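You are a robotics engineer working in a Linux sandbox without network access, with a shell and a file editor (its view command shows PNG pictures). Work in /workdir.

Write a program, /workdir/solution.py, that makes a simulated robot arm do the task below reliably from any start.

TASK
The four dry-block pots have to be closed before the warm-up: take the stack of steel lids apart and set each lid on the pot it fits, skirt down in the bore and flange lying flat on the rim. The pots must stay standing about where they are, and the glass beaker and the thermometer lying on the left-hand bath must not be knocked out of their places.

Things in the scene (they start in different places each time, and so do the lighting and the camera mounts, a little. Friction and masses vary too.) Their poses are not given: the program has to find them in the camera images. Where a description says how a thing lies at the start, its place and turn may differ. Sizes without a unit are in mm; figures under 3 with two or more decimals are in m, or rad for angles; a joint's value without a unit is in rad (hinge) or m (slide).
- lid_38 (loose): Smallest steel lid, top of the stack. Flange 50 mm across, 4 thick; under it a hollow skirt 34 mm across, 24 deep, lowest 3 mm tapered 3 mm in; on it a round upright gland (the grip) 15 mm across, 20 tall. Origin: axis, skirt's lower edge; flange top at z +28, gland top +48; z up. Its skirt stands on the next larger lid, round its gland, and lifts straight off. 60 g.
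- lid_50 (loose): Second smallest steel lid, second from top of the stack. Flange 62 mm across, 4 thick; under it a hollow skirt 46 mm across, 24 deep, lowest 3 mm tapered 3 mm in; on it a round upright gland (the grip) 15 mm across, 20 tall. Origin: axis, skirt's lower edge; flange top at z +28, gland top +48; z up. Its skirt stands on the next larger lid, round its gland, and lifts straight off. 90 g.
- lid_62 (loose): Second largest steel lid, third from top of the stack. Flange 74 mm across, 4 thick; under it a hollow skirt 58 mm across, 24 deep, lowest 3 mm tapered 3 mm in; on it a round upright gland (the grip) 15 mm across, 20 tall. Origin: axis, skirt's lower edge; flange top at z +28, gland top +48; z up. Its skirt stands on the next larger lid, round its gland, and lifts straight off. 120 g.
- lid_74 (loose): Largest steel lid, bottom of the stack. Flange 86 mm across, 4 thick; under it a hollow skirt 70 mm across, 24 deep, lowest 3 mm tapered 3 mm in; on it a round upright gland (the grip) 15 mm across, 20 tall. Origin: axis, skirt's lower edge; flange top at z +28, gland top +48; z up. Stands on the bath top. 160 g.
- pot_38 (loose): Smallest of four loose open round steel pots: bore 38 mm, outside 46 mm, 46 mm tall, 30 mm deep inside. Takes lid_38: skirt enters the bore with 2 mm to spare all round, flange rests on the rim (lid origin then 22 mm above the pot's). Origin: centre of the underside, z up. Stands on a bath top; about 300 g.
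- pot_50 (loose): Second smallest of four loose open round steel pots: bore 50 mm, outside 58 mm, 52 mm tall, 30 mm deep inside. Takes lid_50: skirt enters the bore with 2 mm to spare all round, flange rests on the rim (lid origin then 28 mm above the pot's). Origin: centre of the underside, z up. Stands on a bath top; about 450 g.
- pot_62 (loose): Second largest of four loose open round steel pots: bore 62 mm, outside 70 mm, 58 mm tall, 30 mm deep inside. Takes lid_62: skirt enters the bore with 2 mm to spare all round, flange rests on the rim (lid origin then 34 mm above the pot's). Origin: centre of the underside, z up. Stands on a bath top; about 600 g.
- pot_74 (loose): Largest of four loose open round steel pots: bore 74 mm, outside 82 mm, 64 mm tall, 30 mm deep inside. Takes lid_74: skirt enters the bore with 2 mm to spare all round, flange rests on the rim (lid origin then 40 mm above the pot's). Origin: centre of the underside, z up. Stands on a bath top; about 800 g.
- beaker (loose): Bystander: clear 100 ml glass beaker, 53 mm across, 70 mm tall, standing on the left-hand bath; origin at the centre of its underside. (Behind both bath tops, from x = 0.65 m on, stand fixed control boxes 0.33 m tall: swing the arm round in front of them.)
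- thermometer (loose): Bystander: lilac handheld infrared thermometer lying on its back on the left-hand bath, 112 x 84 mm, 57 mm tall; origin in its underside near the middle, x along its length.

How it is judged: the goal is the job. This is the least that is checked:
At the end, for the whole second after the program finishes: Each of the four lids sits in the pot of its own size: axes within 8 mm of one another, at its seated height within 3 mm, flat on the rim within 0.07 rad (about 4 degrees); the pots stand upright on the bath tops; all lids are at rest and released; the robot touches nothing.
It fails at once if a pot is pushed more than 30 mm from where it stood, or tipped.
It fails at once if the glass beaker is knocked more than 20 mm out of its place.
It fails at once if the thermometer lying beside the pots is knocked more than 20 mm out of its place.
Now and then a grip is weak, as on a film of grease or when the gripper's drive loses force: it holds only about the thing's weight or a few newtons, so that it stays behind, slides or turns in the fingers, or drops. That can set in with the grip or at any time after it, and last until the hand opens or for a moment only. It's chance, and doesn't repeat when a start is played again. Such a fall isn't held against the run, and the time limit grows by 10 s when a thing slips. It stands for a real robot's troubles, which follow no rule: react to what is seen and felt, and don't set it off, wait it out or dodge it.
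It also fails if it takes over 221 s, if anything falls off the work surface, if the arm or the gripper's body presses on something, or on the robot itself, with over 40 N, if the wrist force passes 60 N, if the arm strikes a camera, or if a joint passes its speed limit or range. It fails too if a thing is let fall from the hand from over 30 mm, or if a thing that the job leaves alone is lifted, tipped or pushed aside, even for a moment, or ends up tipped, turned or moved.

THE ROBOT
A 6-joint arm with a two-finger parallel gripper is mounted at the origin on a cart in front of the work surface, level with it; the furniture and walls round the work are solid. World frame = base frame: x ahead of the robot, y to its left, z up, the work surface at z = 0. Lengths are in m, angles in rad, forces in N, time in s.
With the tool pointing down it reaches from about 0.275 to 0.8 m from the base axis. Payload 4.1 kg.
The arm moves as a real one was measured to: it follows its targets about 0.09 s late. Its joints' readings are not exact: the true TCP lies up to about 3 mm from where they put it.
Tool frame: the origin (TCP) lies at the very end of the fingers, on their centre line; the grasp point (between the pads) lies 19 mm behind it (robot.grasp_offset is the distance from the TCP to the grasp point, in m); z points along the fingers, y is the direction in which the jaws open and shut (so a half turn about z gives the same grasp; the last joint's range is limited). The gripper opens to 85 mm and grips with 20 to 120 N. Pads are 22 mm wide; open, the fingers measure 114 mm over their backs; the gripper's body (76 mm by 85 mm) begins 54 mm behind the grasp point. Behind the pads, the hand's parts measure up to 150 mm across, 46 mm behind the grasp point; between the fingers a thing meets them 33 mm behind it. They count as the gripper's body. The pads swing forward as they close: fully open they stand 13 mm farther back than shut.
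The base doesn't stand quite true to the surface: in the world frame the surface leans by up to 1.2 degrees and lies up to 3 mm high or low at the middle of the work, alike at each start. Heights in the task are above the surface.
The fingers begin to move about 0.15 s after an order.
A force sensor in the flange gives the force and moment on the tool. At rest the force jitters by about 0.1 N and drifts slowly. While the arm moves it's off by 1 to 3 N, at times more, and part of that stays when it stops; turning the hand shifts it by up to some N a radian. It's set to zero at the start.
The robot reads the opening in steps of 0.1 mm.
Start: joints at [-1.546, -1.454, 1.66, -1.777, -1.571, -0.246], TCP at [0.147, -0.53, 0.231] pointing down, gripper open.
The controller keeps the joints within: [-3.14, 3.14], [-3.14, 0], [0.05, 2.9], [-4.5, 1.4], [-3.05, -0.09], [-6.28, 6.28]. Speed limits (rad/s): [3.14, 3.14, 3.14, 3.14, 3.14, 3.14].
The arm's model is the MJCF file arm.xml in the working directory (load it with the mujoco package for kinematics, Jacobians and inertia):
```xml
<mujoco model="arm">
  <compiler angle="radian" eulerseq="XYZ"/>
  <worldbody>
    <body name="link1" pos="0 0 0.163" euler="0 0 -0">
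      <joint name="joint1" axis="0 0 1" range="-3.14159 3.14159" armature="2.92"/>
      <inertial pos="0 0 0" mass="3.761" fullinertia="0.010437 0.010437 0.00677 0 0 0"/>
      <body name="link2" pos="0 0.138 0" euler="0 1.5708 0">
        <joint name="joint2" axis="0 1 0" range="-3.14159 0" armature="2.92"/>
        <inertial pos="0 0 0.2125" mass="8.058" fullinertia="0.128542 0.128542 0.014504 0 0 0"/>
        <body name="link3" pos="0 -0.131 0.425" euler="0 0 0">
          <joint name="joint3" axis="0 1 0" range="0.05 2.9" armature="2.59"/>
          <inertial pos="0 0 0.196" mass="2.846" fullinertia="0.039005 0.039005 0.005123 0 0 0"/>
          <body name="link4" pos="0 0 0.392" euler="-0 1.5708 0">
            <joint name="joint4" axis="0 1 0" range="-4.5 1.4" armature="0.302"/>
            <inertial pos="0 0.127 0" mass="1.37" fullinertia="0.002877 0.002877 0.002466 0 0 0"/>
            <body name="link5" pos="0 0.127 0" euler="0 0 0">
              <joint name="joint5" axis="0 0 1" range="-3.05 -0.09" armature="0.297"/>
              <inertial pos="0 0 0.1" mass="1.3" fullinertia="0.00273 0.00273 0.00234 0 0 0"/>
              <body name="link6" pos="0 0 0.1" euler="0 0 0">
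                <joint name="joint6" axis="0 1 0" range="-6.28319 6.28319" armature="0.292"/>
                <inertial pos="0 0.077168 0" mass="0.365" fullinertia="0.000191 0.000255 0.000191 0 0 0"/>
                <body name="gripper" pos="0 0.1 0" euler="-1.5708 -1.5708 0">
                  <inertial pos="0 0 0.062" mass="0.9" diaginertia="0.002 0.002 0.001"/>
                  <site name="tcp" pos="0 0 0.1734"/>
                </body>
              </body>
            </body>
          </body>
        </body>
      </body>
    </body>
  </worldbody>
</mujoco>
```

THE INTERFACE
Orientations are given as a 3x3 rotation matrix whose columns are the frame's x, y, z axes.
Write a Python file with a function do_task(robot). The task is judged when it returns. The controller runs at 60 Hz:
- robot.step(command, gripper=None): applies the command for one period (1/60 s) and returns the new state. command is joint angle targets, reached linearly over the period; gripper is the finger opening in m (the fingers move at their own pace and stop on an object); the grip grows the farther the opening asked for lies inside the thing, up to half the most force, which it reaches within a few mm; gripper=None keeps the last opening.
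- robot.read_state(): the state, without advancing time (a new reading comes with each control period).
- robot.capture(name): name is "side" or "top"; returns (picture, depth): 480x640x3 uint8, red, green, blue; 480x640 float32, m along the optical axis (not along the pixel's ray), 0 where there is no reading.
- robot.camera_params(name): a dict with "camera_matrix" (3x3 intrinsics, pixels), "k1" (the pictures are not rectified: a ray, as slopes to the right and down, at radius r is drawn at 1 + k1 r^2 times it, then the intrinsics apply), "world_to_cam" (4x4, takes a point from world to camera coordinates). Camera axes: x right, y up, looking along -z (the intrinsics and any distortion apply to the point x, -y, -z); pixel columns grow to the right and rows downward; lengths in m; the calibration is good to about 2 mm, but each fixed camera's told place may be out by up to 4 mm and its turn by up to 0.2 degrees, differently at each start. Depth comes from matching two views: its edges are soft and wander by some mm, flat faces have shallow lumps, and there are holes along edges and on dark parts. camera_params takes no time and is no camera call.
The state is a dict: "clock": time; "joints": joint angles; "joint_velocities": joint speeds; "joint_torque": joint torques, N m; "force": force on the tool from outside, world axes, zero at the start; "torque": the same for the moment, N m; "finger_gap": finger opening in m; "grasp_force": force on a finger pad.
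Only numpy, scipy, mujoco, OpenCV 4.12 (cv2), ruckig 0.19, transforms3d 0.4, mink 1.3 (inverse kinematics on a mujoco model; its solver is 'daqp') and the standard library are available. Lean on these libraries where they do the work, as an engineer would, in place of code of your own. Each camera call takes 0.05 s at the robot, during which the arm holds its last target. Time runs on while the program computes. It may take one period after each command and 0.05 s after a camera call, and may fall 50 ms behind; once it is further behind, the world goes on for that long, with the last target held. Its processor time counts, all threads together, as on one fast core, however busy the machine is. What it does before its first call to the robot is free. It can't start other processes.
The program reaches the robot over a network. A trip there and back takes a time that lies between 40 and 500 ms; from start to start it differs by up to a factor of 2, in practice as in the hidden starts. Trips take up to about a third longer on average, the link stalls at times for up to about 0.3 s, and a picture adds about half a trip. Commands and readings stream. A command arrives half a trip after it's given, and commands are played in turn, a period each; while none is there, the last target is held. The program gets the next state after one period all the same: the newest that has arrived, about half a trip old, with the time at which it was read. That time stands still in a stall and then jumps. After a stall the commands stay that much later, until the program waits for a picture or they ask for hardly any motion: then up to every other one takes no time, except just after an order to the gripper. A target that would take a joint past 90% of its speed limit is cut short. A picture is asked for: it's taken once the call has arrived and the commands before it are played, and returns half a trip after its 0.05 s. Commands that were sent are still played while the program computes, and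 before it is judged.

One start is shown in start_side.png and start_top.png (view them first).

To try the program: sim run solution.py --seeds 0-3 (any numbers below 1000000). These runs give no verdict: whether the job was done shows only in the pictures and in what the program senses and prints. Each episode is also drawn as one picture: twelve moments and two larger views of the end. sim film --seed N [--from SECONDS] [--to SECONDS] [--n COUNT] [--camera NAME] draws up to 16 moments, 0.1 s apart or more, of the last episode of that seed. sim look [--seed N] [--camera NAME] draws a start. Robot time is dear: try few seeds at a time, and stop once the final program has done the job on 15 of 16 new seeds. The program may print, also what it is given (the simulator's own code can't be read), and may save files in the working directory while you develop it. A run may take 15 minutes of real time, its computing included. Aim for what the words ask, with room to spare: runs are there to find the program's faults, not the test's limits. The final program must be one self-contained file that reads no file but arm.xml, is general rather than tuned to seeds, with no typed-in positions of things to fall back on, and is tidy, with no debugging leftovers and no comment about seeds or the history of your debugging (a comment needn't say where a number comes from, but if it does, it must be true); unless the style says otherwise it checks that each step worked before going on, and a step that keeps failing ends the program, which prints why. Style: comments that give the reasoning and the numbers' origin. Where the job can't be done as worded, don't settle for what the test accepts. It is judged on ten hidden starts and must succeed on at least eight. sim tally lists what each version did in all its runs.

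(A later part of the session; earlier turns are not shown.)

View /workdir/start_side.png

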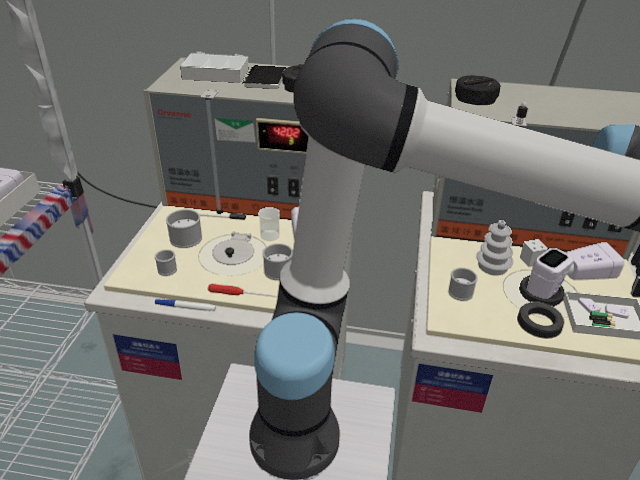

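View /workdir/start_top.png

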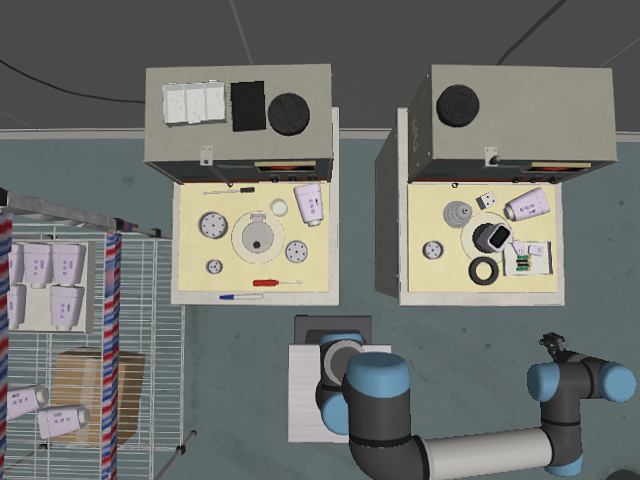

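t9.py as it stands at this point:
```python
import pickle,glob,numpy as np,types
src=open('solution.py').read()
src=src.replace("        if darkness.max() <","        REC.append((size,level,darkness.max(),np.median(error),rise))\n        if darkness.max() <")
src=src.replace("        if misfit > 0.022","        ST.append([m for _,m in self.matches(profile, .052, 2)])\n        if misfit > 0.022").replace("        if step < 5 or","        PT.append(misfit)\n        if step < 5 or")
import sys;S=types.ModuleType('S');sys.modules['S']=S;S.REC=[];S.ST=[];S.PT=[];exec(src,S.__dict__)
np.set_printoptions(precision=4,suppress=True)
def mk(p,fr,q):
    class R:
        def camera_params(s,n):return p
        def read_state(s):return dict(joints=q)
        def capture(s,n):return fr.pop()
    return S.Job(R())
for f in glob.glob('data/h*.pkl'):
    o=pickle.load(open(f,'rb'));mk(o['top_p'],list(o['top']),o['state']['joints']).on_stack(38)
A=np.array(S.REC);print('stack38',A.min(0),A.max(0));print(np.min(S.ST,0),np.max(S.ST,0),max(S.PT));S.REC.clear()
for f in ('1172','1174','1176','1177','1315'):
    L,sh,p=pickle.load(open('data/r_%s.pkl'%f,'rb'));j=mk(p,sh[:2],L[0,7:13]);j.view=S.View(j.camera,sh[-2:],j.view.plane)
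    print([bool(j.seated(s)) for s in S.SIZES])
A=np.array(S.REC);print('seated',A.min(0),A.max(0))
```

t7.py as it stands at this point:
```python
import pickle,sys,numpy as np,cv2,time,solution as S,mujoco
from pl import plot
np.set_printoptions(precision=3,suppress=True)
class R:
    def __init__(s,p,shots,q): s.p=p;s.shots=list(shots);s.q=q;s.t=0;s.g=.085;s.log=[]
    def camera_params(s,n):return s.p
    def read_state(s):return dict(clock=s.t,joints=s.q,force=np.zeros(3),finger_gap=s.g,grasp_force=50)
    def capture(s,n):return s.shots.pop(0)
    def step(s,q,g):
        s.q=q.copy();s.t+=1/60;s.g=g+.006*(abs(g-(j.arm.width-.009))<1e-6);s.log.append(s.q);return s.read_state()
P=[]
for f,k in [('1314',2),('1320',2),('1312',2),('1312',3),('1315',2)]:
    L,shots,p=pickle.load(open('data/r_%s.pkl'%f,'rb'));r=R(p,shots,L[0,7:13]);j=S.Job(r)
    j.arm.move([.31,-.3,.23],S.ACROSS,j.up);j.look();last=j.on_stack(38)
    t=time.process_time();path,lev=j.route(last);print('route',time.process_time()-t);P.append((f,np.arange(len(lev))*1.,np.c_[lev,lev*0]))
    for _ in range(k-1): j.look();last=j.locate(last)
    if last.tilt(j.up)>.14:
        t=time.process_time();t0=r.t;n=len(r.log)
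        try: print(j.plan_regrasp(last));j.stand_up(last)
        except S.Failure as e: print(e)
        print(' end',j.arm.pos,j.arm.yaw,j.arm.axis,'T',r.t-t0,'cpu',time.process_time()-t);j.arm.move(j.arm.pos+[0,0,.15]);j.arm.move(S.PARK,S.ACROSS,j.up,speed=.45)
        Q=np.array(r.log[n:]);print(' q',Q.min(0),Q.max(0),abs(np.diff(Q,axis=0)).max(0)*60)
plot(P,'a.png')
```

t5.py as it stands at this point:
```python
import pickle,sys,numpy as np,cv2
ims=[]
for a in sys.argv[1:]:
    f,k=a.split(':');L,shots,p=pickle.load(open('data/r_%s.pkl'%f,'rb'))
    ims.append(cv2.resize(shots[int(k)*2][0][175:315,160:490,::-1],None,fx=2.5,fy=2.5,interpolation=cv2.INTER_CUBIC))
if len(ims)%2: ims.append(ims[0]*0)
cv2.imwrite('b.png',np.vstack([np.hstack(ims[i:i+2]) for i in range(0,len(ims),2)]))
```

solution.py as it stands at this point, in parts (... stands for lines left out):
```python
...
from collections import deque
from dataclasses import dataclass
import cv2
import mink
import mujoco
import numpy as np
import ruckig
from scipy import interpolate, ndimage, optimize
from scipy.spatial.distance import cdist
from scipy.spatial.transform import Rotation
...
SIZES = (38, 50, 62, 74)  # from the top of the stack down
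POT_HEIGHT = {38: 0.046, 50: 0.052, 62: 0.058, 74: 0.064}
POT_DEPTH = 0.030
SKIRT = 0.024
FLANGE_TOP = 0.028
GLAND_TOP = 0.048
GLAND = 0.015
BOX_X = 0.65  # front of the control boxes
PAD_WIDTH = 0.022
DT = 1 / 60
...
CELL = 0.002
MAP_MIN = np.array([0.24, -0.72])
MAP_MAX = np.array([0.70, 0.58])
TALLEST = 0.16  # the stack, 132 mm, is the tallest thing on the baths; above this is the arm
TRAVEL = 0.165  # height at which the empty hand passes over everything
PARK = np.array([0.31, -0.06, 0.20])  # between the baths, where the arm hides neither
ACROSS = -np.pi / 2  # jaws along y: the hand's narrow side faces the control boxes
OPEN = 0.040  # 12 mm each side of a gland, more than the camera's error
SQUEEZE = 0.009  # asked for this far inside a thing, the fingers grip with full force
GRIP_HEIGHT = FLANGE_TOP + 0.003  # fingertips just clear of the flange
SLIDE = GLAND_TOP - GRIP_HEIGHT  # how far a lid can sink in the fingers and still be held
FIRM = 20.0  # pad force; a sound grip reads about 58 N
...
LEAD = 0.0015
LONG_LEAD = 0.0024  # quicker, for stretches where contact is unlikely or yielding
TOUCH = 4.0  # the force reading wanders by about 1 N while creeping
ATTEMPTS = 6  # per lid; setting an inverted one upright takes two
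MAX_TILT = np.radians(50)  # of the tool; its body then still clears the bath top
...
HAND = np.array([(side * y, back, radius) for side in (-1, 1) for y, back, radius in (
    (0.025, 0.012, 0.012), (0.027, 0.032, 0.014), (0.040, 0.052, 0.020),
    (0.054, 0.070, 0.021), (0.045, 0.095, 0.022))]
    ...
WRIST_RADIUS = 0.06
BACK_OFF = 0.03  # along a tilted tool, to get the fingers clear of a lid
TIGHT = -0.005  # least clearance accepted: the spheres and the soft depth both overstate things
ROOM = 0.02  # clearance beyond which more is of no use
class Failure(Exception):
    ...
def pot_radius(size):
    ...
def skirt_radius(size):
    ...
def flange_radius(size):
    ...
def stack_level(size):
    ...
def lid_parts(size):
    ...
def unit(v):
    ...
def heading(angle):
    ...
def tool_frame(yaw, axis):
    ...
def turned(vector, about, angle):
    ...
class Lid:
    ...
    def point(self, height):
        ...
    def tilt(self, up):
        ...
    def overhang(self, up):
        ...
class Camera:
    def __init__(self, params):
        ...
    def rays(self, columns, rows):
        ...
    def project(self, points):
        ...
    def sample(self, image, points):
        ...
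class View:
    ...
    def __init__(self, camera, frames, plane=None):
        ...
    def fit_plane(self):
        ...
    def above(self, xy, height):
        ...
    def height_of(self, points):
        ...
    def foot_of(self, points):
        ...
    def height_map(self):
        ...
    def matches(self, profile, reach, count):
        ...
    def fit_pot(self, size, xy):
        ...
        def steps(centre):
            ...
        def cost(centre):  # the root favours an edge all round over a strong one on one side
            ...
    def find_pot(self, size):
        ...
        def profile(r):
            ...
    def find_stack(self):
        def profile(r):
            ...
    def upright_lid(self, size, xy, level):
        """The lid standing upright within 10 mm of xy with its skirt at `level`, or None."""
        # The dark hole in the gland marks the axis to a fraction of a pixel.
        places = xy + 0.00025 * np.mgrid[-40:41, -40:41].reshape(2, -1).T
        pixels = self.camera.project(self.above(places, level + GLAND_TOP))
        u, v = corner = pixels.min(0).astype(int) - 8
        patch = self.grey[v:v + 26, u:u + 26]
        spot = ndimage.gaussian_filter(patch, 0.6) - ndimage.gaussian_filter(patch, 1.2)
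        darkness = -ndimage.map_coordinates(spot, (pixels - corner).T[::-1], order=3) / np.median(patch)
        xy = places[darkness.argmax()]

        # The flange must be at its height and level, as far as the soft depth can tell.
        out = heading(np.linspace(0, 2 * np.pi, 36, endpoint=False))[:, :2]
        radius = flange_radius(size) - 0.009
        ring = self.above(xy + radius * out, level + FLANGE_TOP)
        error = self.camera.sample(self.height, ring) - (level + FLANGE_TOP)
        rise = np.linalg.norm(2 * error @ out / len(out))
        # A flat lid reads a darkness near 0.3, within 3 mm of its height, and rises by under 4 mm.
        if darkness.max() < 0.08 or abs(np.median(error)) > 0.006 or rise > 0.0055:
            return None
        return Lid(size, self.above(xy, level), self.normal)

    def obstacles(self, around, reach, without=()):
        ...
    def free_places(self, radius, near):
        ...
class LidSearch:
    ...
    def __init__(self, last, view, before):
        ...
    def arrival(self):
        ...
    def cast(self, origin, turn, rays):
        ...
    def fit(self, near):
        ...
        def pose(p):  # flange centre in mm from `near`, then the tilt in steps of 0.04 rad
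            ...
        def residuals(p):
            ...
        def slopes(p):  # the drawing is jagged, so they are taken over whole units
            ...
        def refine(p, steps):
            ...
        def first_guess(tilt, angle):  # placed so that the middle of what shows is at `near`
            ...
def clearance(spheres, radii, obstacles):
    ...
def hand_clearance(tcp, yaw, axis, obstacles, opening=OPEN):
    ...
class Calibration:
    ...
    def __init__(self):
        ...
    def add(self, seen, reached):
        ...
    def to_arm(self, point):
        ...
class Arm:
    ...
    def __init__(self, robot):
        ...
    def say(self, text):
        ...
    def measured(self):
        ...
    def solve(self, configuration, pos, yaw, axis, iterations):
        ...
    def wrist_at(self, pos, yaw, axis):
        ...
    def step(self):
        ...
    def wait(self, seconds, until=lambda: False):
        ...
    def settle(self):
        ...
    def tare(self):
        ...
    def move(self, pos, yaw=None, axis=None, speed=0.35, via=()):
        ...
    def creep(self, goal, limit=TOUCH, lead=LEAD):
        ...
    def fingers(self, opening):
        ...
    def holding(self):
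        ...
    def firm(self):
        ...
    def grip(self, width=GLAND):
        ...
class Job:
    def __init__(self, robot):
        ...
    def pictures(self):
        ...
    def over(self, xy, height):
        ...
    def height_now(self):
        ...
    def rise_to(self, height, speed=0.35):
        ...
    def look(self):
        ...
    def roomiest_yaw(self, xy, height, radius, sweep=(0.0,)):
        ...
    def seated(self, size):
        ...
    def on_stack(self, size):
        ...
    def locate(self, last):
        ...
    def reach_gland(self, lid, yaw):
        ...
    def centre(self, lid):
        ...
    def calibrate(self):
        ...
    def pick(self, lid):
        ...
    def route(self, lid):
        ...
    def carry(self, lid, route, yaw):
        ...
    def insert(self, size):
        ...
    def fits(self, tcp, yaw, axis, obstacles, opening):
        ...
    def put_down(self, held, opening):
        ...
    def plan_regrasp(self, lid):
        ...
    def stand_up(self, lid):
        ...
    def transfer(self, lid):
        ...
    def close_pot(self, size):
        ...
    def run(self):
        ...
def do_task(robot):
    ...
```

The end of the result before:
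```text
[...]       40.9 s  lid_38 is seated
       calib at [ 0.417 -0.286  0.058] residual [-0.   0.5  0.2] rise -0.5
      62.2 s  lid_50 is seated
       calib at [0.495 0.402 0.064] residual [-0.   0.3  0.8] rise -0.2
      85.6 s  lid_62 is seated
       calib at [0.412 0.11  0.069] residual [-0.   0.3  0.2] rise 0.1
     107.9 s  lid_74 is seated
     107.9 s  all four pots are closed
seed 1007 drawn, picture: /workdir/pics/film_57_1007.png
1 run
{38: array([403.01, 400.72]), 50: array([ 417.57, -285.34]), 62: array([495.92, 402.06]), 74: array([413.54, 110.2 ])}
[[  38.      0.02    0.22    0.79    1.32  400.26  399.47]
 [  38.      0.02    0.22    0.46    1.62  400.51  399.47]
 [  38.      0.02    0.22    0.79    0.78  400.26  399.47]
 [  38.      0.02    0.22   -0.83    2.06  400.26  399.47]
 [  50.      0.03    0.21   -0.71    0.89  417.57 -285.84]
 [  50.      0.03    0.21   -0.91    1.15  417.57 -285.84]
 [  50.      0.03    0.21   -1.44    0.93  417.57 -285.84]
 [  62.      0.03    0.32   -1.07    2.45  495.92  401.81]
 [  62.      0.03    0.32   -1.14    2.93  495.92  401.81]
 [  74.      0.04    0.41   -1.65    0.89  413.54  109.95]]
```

```bash
cd /workdir; cat > t11.py <<'E'
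import pickle,glob,numpy as np,types,sys
src=open('solution.py').read()
src=src.replace("        if darkness.max() <","        REC.append((size,darkness.max(),np.median(error)*1e3,rise*1e3,abs(error).max()*1e3))\n        if darkness.max() <")
S=types.ModuleType('S');sys.modules['S']=S;S.REC=[];exec(src,S.__dict__)
np.set_printoptions(precision=2,suppress=True,linewidth=150)
for mode in (1,2):
  S.REC.clear()
  for f in ('1172','1174','1176','1177','1315','2023','2025','2386'):
    L,sh,p=pickle.load(open('data/r_%s.pkl'%f,'rb'));fr=sh[:2]
    class R:
        def camera_params(s,n):return p
        def read_state(s):return dict(joints=L[0,7:13])
        def capture(s,n):return fr.pop()
    j=S.Job(R());pl=j.view.plane
    for k,n in ((-2,4),(-4,3),(-6,2)):
        if f in('1176','1315') and k<-4: continue
        for fs in ([[sh[k]],[sh[k+1]]] if mode==1 else [[sh[k],sh[k+1]]]):
            j.view=S.View(j.camera,fs,pl)
            for s in S.SIZES[:n]: j.seated(s)
  A=np.array(S.REC);print(mode,len(A),'\n',np.percentile(A,[0,50,90,99,100],axis=0));print(A[np.argsort(-A[:,3])[:5]])
E
python t11.py
```

```text
1 136 
 [[  38.      0.21   -3.01    0.03    3.44]
 [  50.      0.29   -0.66    2.17    8.39]
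 [  74.      0.35    0.87   49.31  675.84]
 [  74.      0.43    2.11   79.53 1078.39]
 [  74.      0.43    3.3    86.77 1262.38]]
[[  74.      0.3     0.73   86.77 1088.94]
 [  38.      0.21    0.72   79.77 1058.46]
 [  38.      0.22    1.05   79.08 1058.8 ]
 [  38.      0.22    0.89   75.96  866.98]
 [  74.      0.25   -0.05   71.78 1262.38]]
2 68 
 [[38.    0.21 -2.27  0.4   2.68]
 [50.    0.29 -0.81  1.31  5.27]
 [74.    0.35  0.77  2.53  7.47]
 [74.    0.43  1.48  3.36  9.72]
 [74.    0.43  1.53  4.26 12.55]]
[[38.    0.22  1.46  4.26 12.55]
 [62.    0.32 -1.14  2.93  5.15]
 [50.    0.25 -0.51  2.9   5.45]
 [38.    0.22 -0.9   2.86  6.06]
 [38.    0.26  0.65  2.78  6.77]]
```

```bash
cd /workdir; python - <<'E'
s=open('solution.py').read()
i=s.index("        radius = flange_radius(size) - 0.009");j=s.index("        # A flat lid reads")
s=s[:i]+'''        ring = self.above(xy + (flange_radius(size) - 0.009) * out, level + FLANGE_TOP)
        read = self.camera.sample(self.valid.astype(np.float32), ring) > 0.9999  # depth has holes
        if read.mean() < 0.5:
            return None
        error = self.camera.sample(self.height, ring[read]) - (level + FLANGE_TOP)
        rise = np.linalg.norm(np.linalg.lstsq(np.c_[out[read], np.ones(read.sum())], error, rcond=None)[0][:2])
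'''+s[j:]
s=s.replace("and rises by under 4 mm.","and rises by up to about 4 mm.")
open('solution.py','w').write(s)
E
python t11.py; python t9.py | head -1; python t7.py | grep lies; md5sum solution.py; time sim run solution.py --seeds 2000-2007;  python cmp.py 2000 2001 2002 2003 2004 2005 2006 2007
```

View /workdir/a.png

```text
1 136 
 [[38.    0.21 -3.01  0.03  3.44]
 [50.    0.29 -0.71  1.57  6.48]
 [74.    0.35  0.76  2.66  9.69]
 [74.    0.43  2.08  3.94 11.91]
 [74.    0.43  3.3   4.86 12.96]]
[[38.    0.22  0.5   4.86 12.96]
 [38.    0.22  0.43  3.99 10.15]
 [38.    0.22  3.3   3.84 12.14]
 [38.    0.22  0.29  3.83  9.03]
 [50.    0.35 -1.29  3.72 11.2 ]]
2 68 
 [[38.    0.21 -2.27  0.4   2.68]
 [50.    0.29 -0.81  1.31  5.27]
 [74.    0.35  0.77  2.53  7.47]
 [74.    0.43  1.48  3.36  9.72]
 [74.    0.43  1.53  4.26 12.55]]
[[38.    0.22  1.46  4.26 12.55]
 [62.    0.32 -1.14  2.93  5.15]
 [50.    0.25 -0.51  2.9   5.45]
 [38.    0.22 -0.9   2.86  6.06]
 [38.    0.26  0.65  2.78  6.77]]
stack38 [38.      0.084   0.1876 -0.002   0.0002] [38.      0.084   0.451   0.0018  0.0039]
   2.9 s  lid_38 lies at [0.41  0.244], tilted by 127 degrees
   2.9 s  lid_38 lies at [0.492 0.33 ], tilted by 128 degrees
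   2.9 s  lid_38 lies at [0.383 0.084], tilted by 125 degrees
   2.9 s  lid_38 lies at [0.383 0.084], tilted by 125 degrees
   3.0 s  lid_38 lies at [0.406 0.08 ], tilted by 127 degrees
   2.9 s  lid_38 lies at [ 0.4   -0.234], tilted by 0 degrees
31516bec08ebea6ba8180013e8011edd  solution.py
seed 2000: ran (109.01 s, 0.38 s of it while the program computed)
  peaks (forces smoothed over 0.04 s; joint_speed as a share of its limit): {'wrist_N': 17.47, 'joint_speed': 0.57}
  printed:
      17.9 s  camera to arm: [-0.5 -3.  -0.7] mm
      39.7 s  lid_38 is seated
      61.3 s  lid_50 is seated
      84.1 s  lid_62 is seated
     106.9 s  lid_74 is seated
     106.9 s  all four pots are closed
seed 2001: ran (128.92 s, 0.29 s of it while the program computed)
  peaks (forces smoothed over 0.04 s; joint_speed as a share of its limit): {'wrist_N': 20.53, 'joint_speed': 0.58}
  printed:
      19.9 s  camera to arm: [ 2.  -5.2  1.6] mm
      48.3 s  lid_38 is seated
      73.9 s  lid_50 is seated
      99.8 s  lid_62 is seated
     126.5 s  lid_74 is seated
     126.5 s  all four pots are closed
seed 2002: ran (107.72 s, 0.3 s of it while the program computed)
  peaks (forces smoothed over 0.04 s; joint_speed as a share of its limit): {'wrist_N': 20.89, 'joint_speed': 0.54}
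  printed:
       9.9 s  the grip is weak: gripping anew
      17.7 s  camera to arm: [-1.  -5.  -1.5] mm
      37.5 s  lid_38 is seated
      60.4 s  lid_50 is seated
      83.0 s  lid_62 is seated
     105.8 s  lid_74 is seated
     105.8 s  all four pots are closed
seed 2003: ran (129.15 s, 0.37 s of it while the program computed)
  peaks (forces smoothed over 0.04 s; joint_speed as a share of its limit): {'wrist_N': 21.46, 'joint_speed': 0.57}
  printed:
      21.1 s  camera to arm: [ 2.6 -1.  -4.5] mm
      29.3 s  the grip is weak: gripping anew
      49.5 s  lid_38 is seated
      74.6 s  lid_50 is seated
      99.8 s  lid_62 is seated
     126.8 s  lid_74 is seated
     126.8 s  all four pots are closed
seed 2004: ran (139.97 s, 0.44 s of it while the program computed)
  peaks (forces smoothed over 0.04 s; joint_speed as a share of its limit): {'wrist_N': 16.59, 'joint_speed': 0.54}
  printed:
      21.4 s  camera to arm: [ 1.6 -2.  -5. ] mm
      46.2 s  lid_38 is seated
      71.5 s  lid_50 is seated
      80.8 s  lid_62 slipped out of the hand
     110.9 s  lid_62 is seated
     137.6 s  lid_74 is seated
     137.6 s  all four pots are closed
seed 2005: ran (123.14 s, 0.54 s of it while the program computed)
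  peaks (forces smoothed over 0.04 s; joint_speed as a share of its limit): {'wrist_N': 19.08, 'joint_speed': 0.52}
  printed:
      15.8 s  the grip is weak: gripping anew
      20.4 s  camera to arm: [ 0.8 -2.3 -5.1] mm
      41.7 s  lid_38 is seated
      63.2 s  lid_50 is seated
      71.5 s  lid_62 slipped out of the hand
      98.3 s  lid_62 is seated
     121.1 s  lid_74 is seated
     121.1 s  all four pots are closed
seed 2006: ran (113.5 s, 0.32 s of it while the program computed)
  peaks (forces smoothed over 0.04 s; joint_speed as a share of its limit): {'wrist_N': 19.59, 'joint_speed': 0.53}
  printed:
      18.1 s  camera to arm: [-4.5  1.   0.3] mm
      40.2 s  lid_38 is seated
      47.7 s  the grip is weak: gripping anew
      65.5 s  lid_50 is seated
      87.8 s  lid_62 is seated
     111.4 s  lid_74 is seated
     111.4 s  all four pots are closed
seed 2007: ran (123.64 s, 0.4 s of it while the program computed)
  peaks (forces smoothed over 0.04 s; joint_speed as a share of its limit): {'wrist_N': 25.35, 'joint_speed': 0.59}
  printed:
      18.8 s  camera to arm: [ 1.5 -2.   2.8] mm
      43.6 s  lid_38 is seated
      70.1 s  lid_50 is seated
      96.8 s  lid_62 is seated
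     121.3 s  lid_74 is seated
     121.3 s  all four pots are closed
seed 2000 drawn, picture: /workdir/pics/film_65_2000.png
seed 2001 drawn, picture: /workdir/pics/film_65_2001.png
seed 2002 drawn, picture: /workdir/pics/film_65_2002.png
seed 2003 drawn, picture: /workdir/pics/film_65_2003.png
seed 2004 drawn, picture: /workdir/pics/film_65_2004.png
seed 2005 drawn, picture: /workdir/pics/film_65_2005.png
seed 2006 drawn, picture: /workdir/pics/film_65_2006.png
seed 2007 drawn, picture: /workdir/pics/film_65_2007.png
8 run

real	14m49.643s
user	0m0.100s
sys	0m0.021s
```

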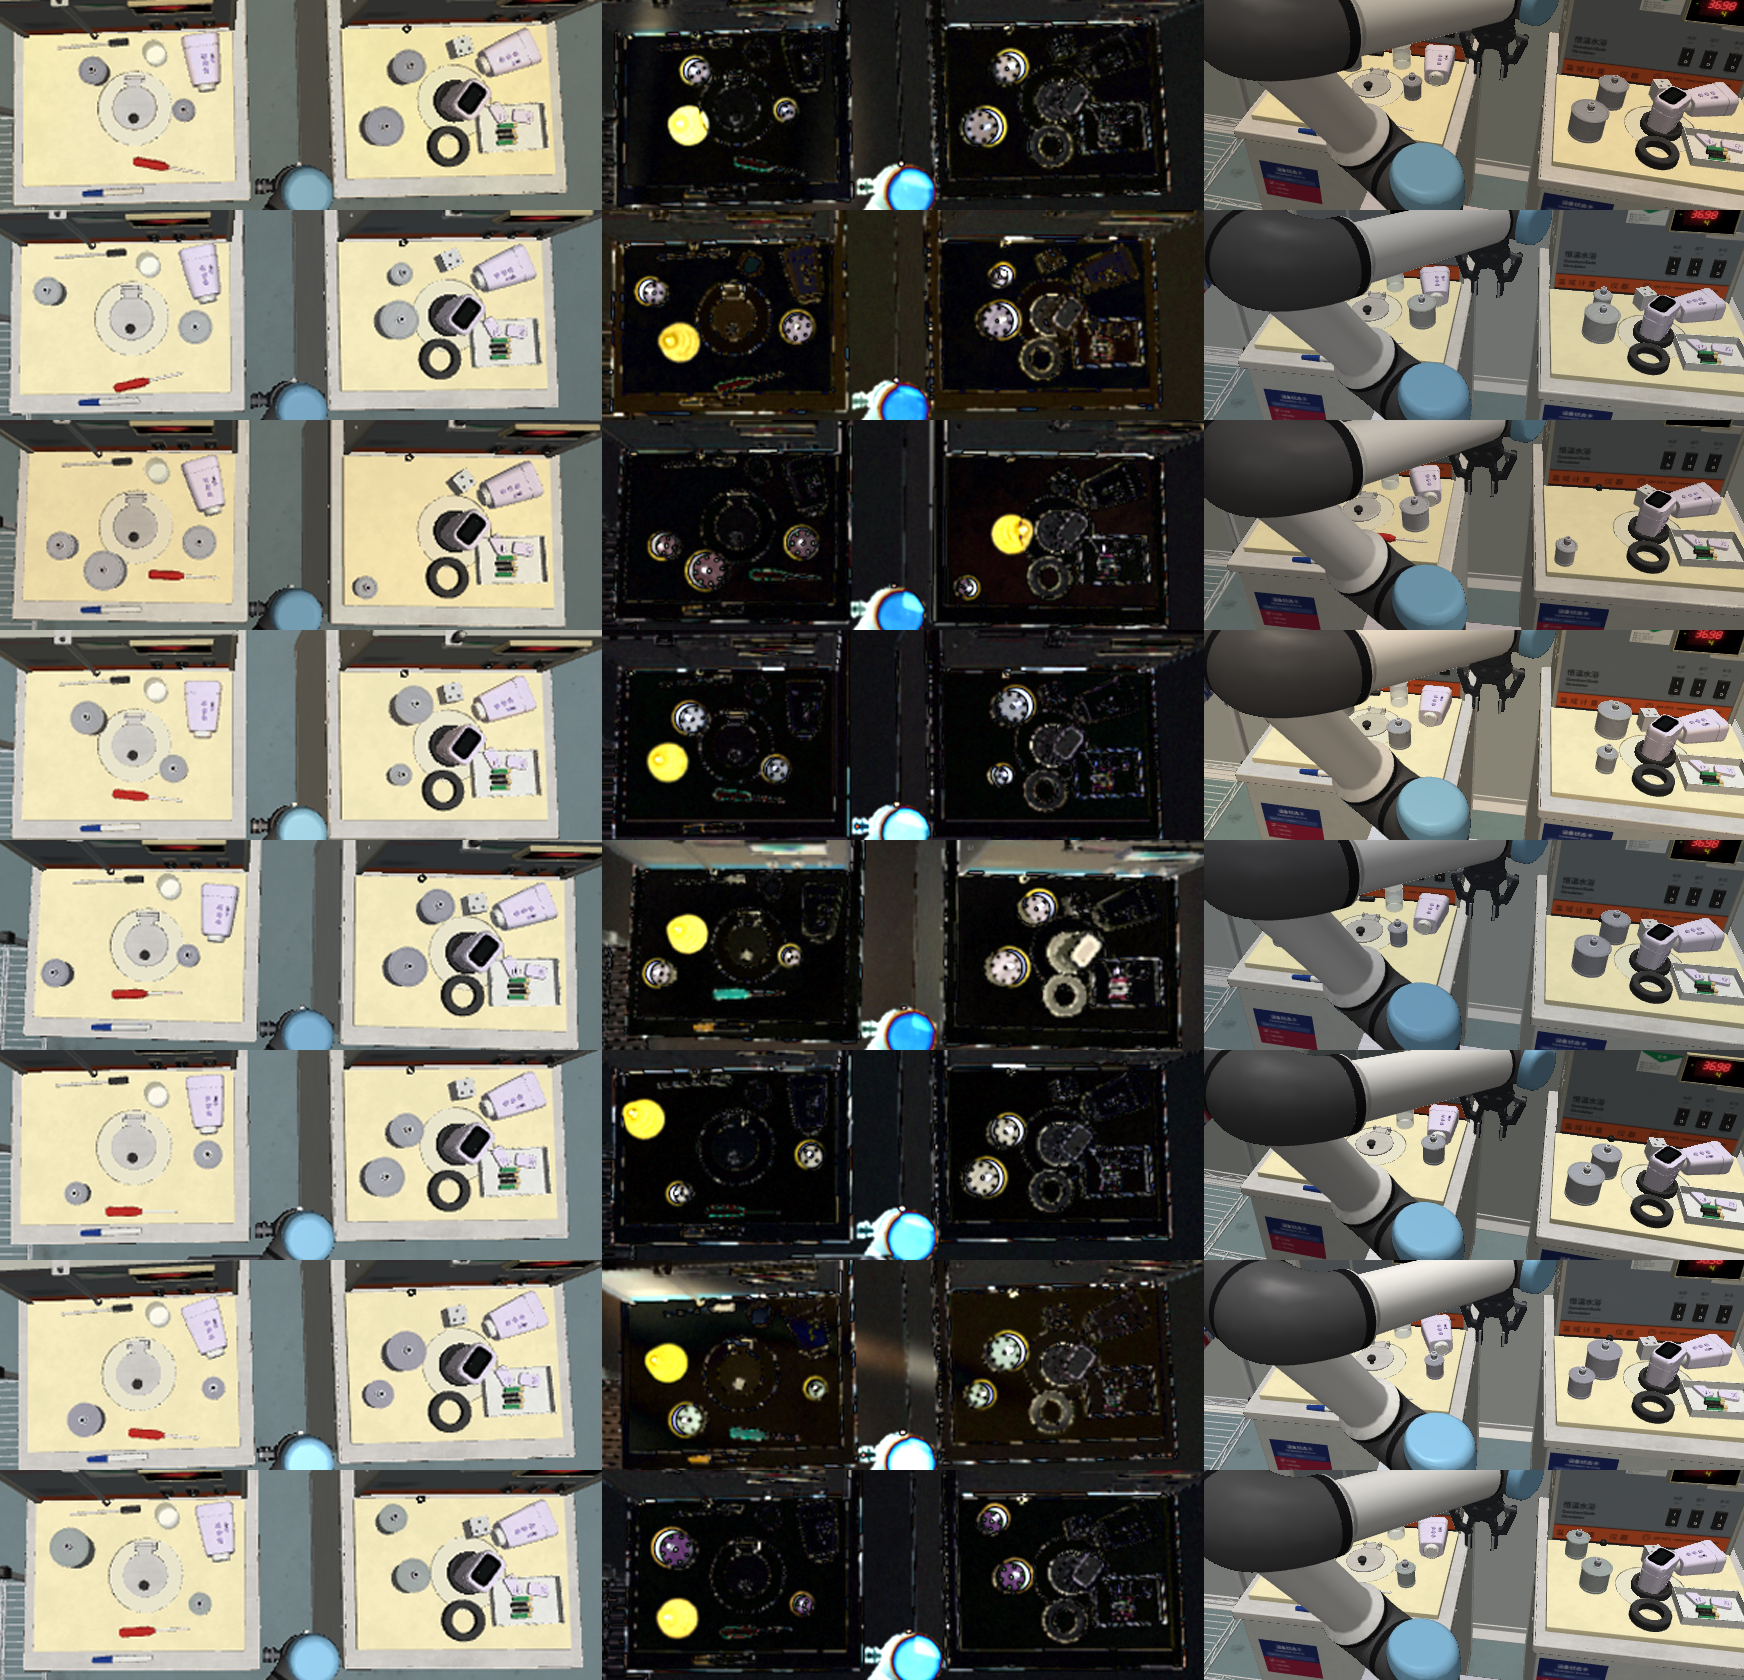

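```bash
cd /workdir; sim run solution.py --seeds 2008-2015 | grep -v drawn;  python cmp.py 2008 2009 2010 2011 2012 2013 2014 2015; md5sum solution.py; sim tally
```

View /workdir/a.png

```text
seed 2008: ran (106.13 s, 0.42 s of it while the program computed)
  peaks (forces smoothed over 0.04 s; joint_speed as a share of its limit): {'wrist_N': 18.63, 'joint_speed': 0.58}
  printed:
      17.5 s  camera to arm: [1.5 1.3 2. ] mm
      40.4 s  lid_38 is seated
      61.5 s  lid_50 is seated
      83.0 s  lid_62 is seated
     104.1 s  lid_74 is seated
     104.1 s  all four pots are closed
seed 2009: ran (113.63 s, 0.44 s of it while the program computed)
  peaks (forces smoothed over 0.04 s; joint_speed as a share of its limit): {'wrist_N': 19.36, 'joint_speed': 0.64}
  printed:
      18.4 s  camera to arm: [ 3.8 -4.5 -1.1] mm
      41.5 s  lid_38 is seated
      64.6 s  lid_50 is seated
      88.0 s  lid_62 is seated
     111.5 s  lid_74 is seated
     111.5 s  all four pots are closed
seed 2010: ran (128.38 s, 0.31 s of it while the program computed)
  peaks (forces smoothed over 0.04 s; joint_speed as a share of its limit): {'wrist_N': 21.48, 'joint_speed': 0.59}
  printed:
      20.1 s  camera to arm: [ 4.3 -5.7 -6.2] mm
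      48.0 s  lid_38 is seated
      74.0 s  lid_50 is seated
      98.7 s  lid_62 is seated
     126.0 s  lid_74 is seated
     126.0 s  all four pots are closed
seed 2011: ran (122.03 s, 0.32 s of it while the program computed)
  peaks (forces smoothed over 0.04 s; joint_speed as a share of its limit): {'wrist_N': 20.17, 'joint_speed': 0.55}
  printed:
      19.3 s  camera to arm: [-0.9 -3.  -4. ] mm
      43.2 s  lid_38 is seated
      68.3 s  lid_50 is seated
      93.5 s  lid_62 is seated
     119.7 s  lid_74 is seated
     119.7 s  all four pots are closed
seed 2012: ran (115.77 s, 0.26 s of it while the program computed)
  peaks (forces smoothed over 0.04 s; joint_speed as a share of its limit): {'wrist_N': 19.79, 'joint_speed': 0.6}
  printed:
      17.5 s  camera to arm: [ 3.3 -1.  -2.6] mm
      43.2 s  lid_38 is seated
      65.6 s  lid_50 is seated
      89.1 s  lid_62 is seated
     113.6 s  lid_74 is seated
     113.6 s  all four pots are closed
seed 2013: ran (127.24 s, 0.39 s of it while the program computed)
  peaks (forces smoothed over 0.04 s; joint_speed as a share of its limit): {'wrist_N': 21.81, 'joint_speed': 0.58}
  printed:
      19.5 s  camera to arm: [-0.5  2.   1.4] mm
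      44.8 s  lid_38 is seated
      72.0 s  lid_50 is seated
      99.1 s  lid_62 is seated
     124.6 s  lid_74 is seated
     124.6 s  all four pots are closed
seed 2014: ran (105.82 s, 0.36 s of it while the program computed)
  peaks (forces smoothed over 0.04 s; joint_speed as a share of its limit): {'wrist_N': 18.2, 'joint_speed': 0.54}
  printed:
      16.4 s  camera to arm: [-1.7  2.2 -0.6] mm
      39.5 s  lid_38 is seated
      59.9 s  lid_50 is seated
      82.6 s  lid_62 is seated
     103.8 s  lid_74 is seated
     103.8 s  all four pots are closed
seed 2015: ran (121.7 s, 0.23 s of it while the program computed)
  peaks (forces smoothed over 0.04 s; joint_speed as a share of its limit): {'wrist_N': 19.46, 'joint_speed': 0.56}
  printed:
      18.2 s  camera to arm: [-4.5 -2.  -1.4] mm
      42.0 s  lid_38 is seated
      67.6 s  lid_50 is seated
      94.1 s  lid_62 is seated
     119.4 s  lid_74 is seated
     119.4 s  all four pots are closed
8 run
31516bec08ebea6ba8180013e8011edd  solution.py
version 1, grab.py: 4 runs, on seeds 0-3; peak wrist force 0 N, highest fall 0 mm, largest shift of a thing to be left alone 0 mm
version 2, exp1.py: 2 runs, on seeds 0-1; peak wrist force 44 N, highest fall 0 mm, largest shift of a thing to be left alone 3 mm
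version 3, dev.py: 5 runs, on seeds 0-3,1007; peak wrist force 21 N, highest fall 0 mm, largest shift of a thing to be left alone 2 mm
version 4, drop.py: 4 runs, on seeds 4-7; peak wrist force 19 N, highest fall 103 mm, largest shift of a thing to be left alone 87 mm
version 5, drop2.py: 4 runs, on seeds 4-7; peak wrist force 9 N, highest fall 1 mm, largest shift of a thing to be left alone 0 mm
version 6, drop2.py: 4 runs, on seeds 4-7; peak wrist force 17 N, highest fall 115 mm, largest shift of a thing to be left alone 2 mm
version 7, grab2.py: 24 runs, on seeds 100-123; peak wrist force 0 N, highest fall 0 mm, largest shift of a thing to be left alone 0 mm
version 8, miss.py: 2 runs, on seeds 8-9; peak wrist force 21 N, highest fall 0 mm, largest shift of a thing to be left alone 2 mm
version 9, solution.py: 8 runs, on seeds 1000-1007; peak wrist force 21 N, highest fall 0 mm, largest shift of a thing to be left alone 2 mm
version 10, solution.py as it stands: 16 runs, on seeds 2000-2015; peak wrist force 25 N, highest fall 0 mm, largest shift of a thing to be left alone 2 mm
```

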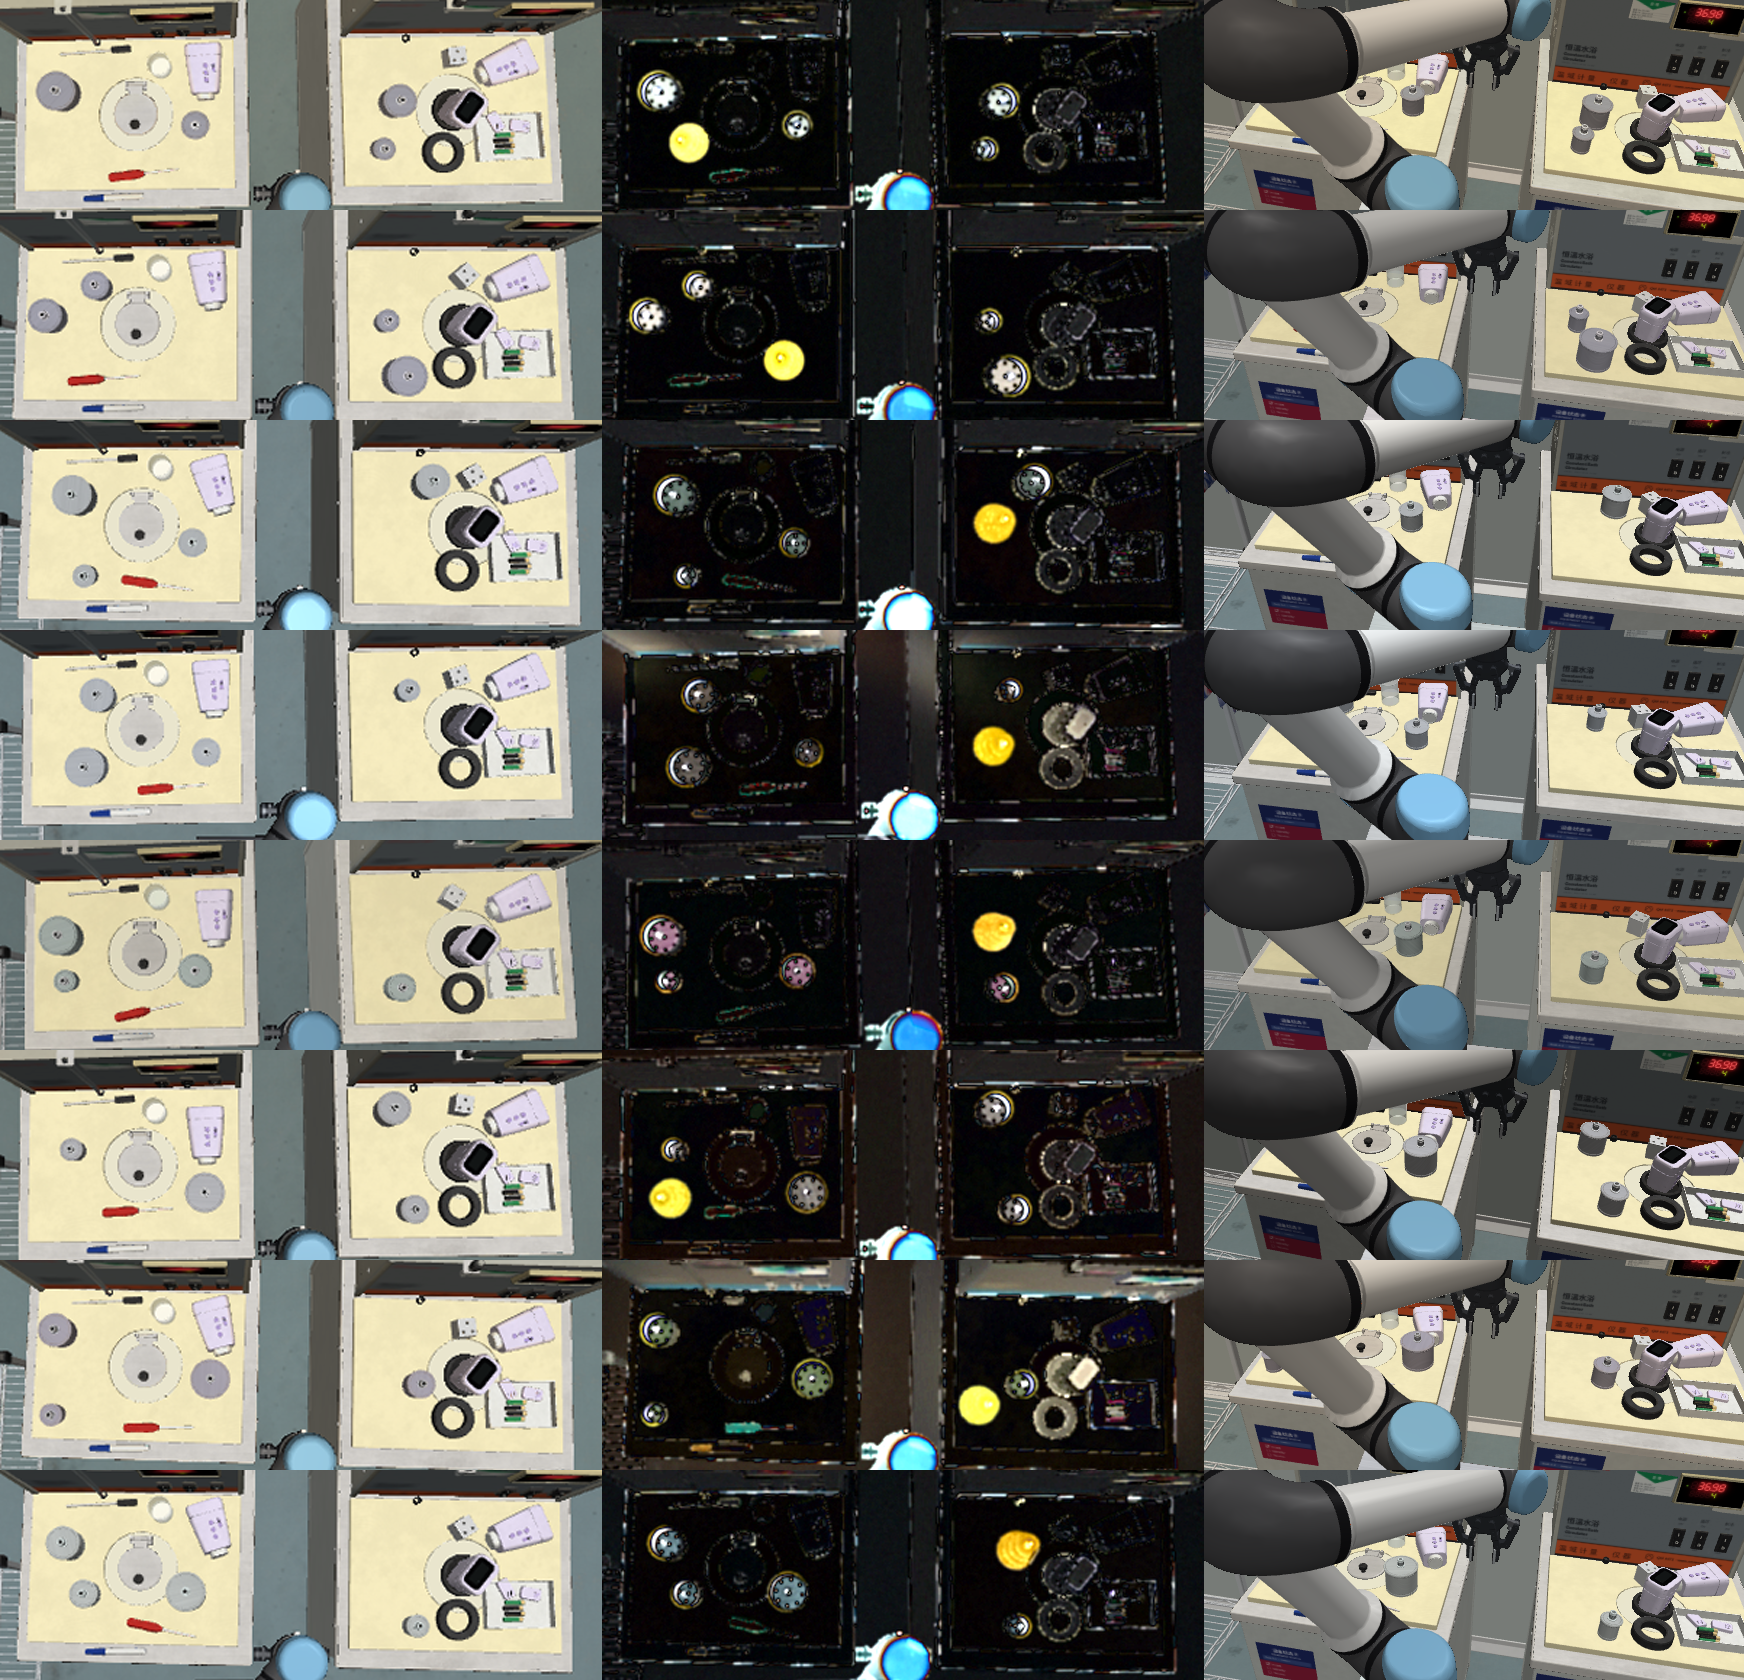

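```bash
cd /workdir; grep -n -i -E "seed|dbg|debug|pickle|open\(|print\(" solution.py; mkdir -p dev && mv data dev/ && for f in *.py; do [ $f != solution.py ] && mv $f dev/; done; mv a.png b.png c.png all.png out.txt dev/; rm -rf __pycache__; python -B -c "import solution"; md5sum solution.py; ls
```

```text
491:        print(f"{self.state['clock']:6.1f} s  {text}")
989:        print(f"Stopped: {failure}")
31516bec08ebea6ba8180013e8011edd  solution.py
arm.xml
dev
pics
solution.py
start_side.png
start_top.png
```

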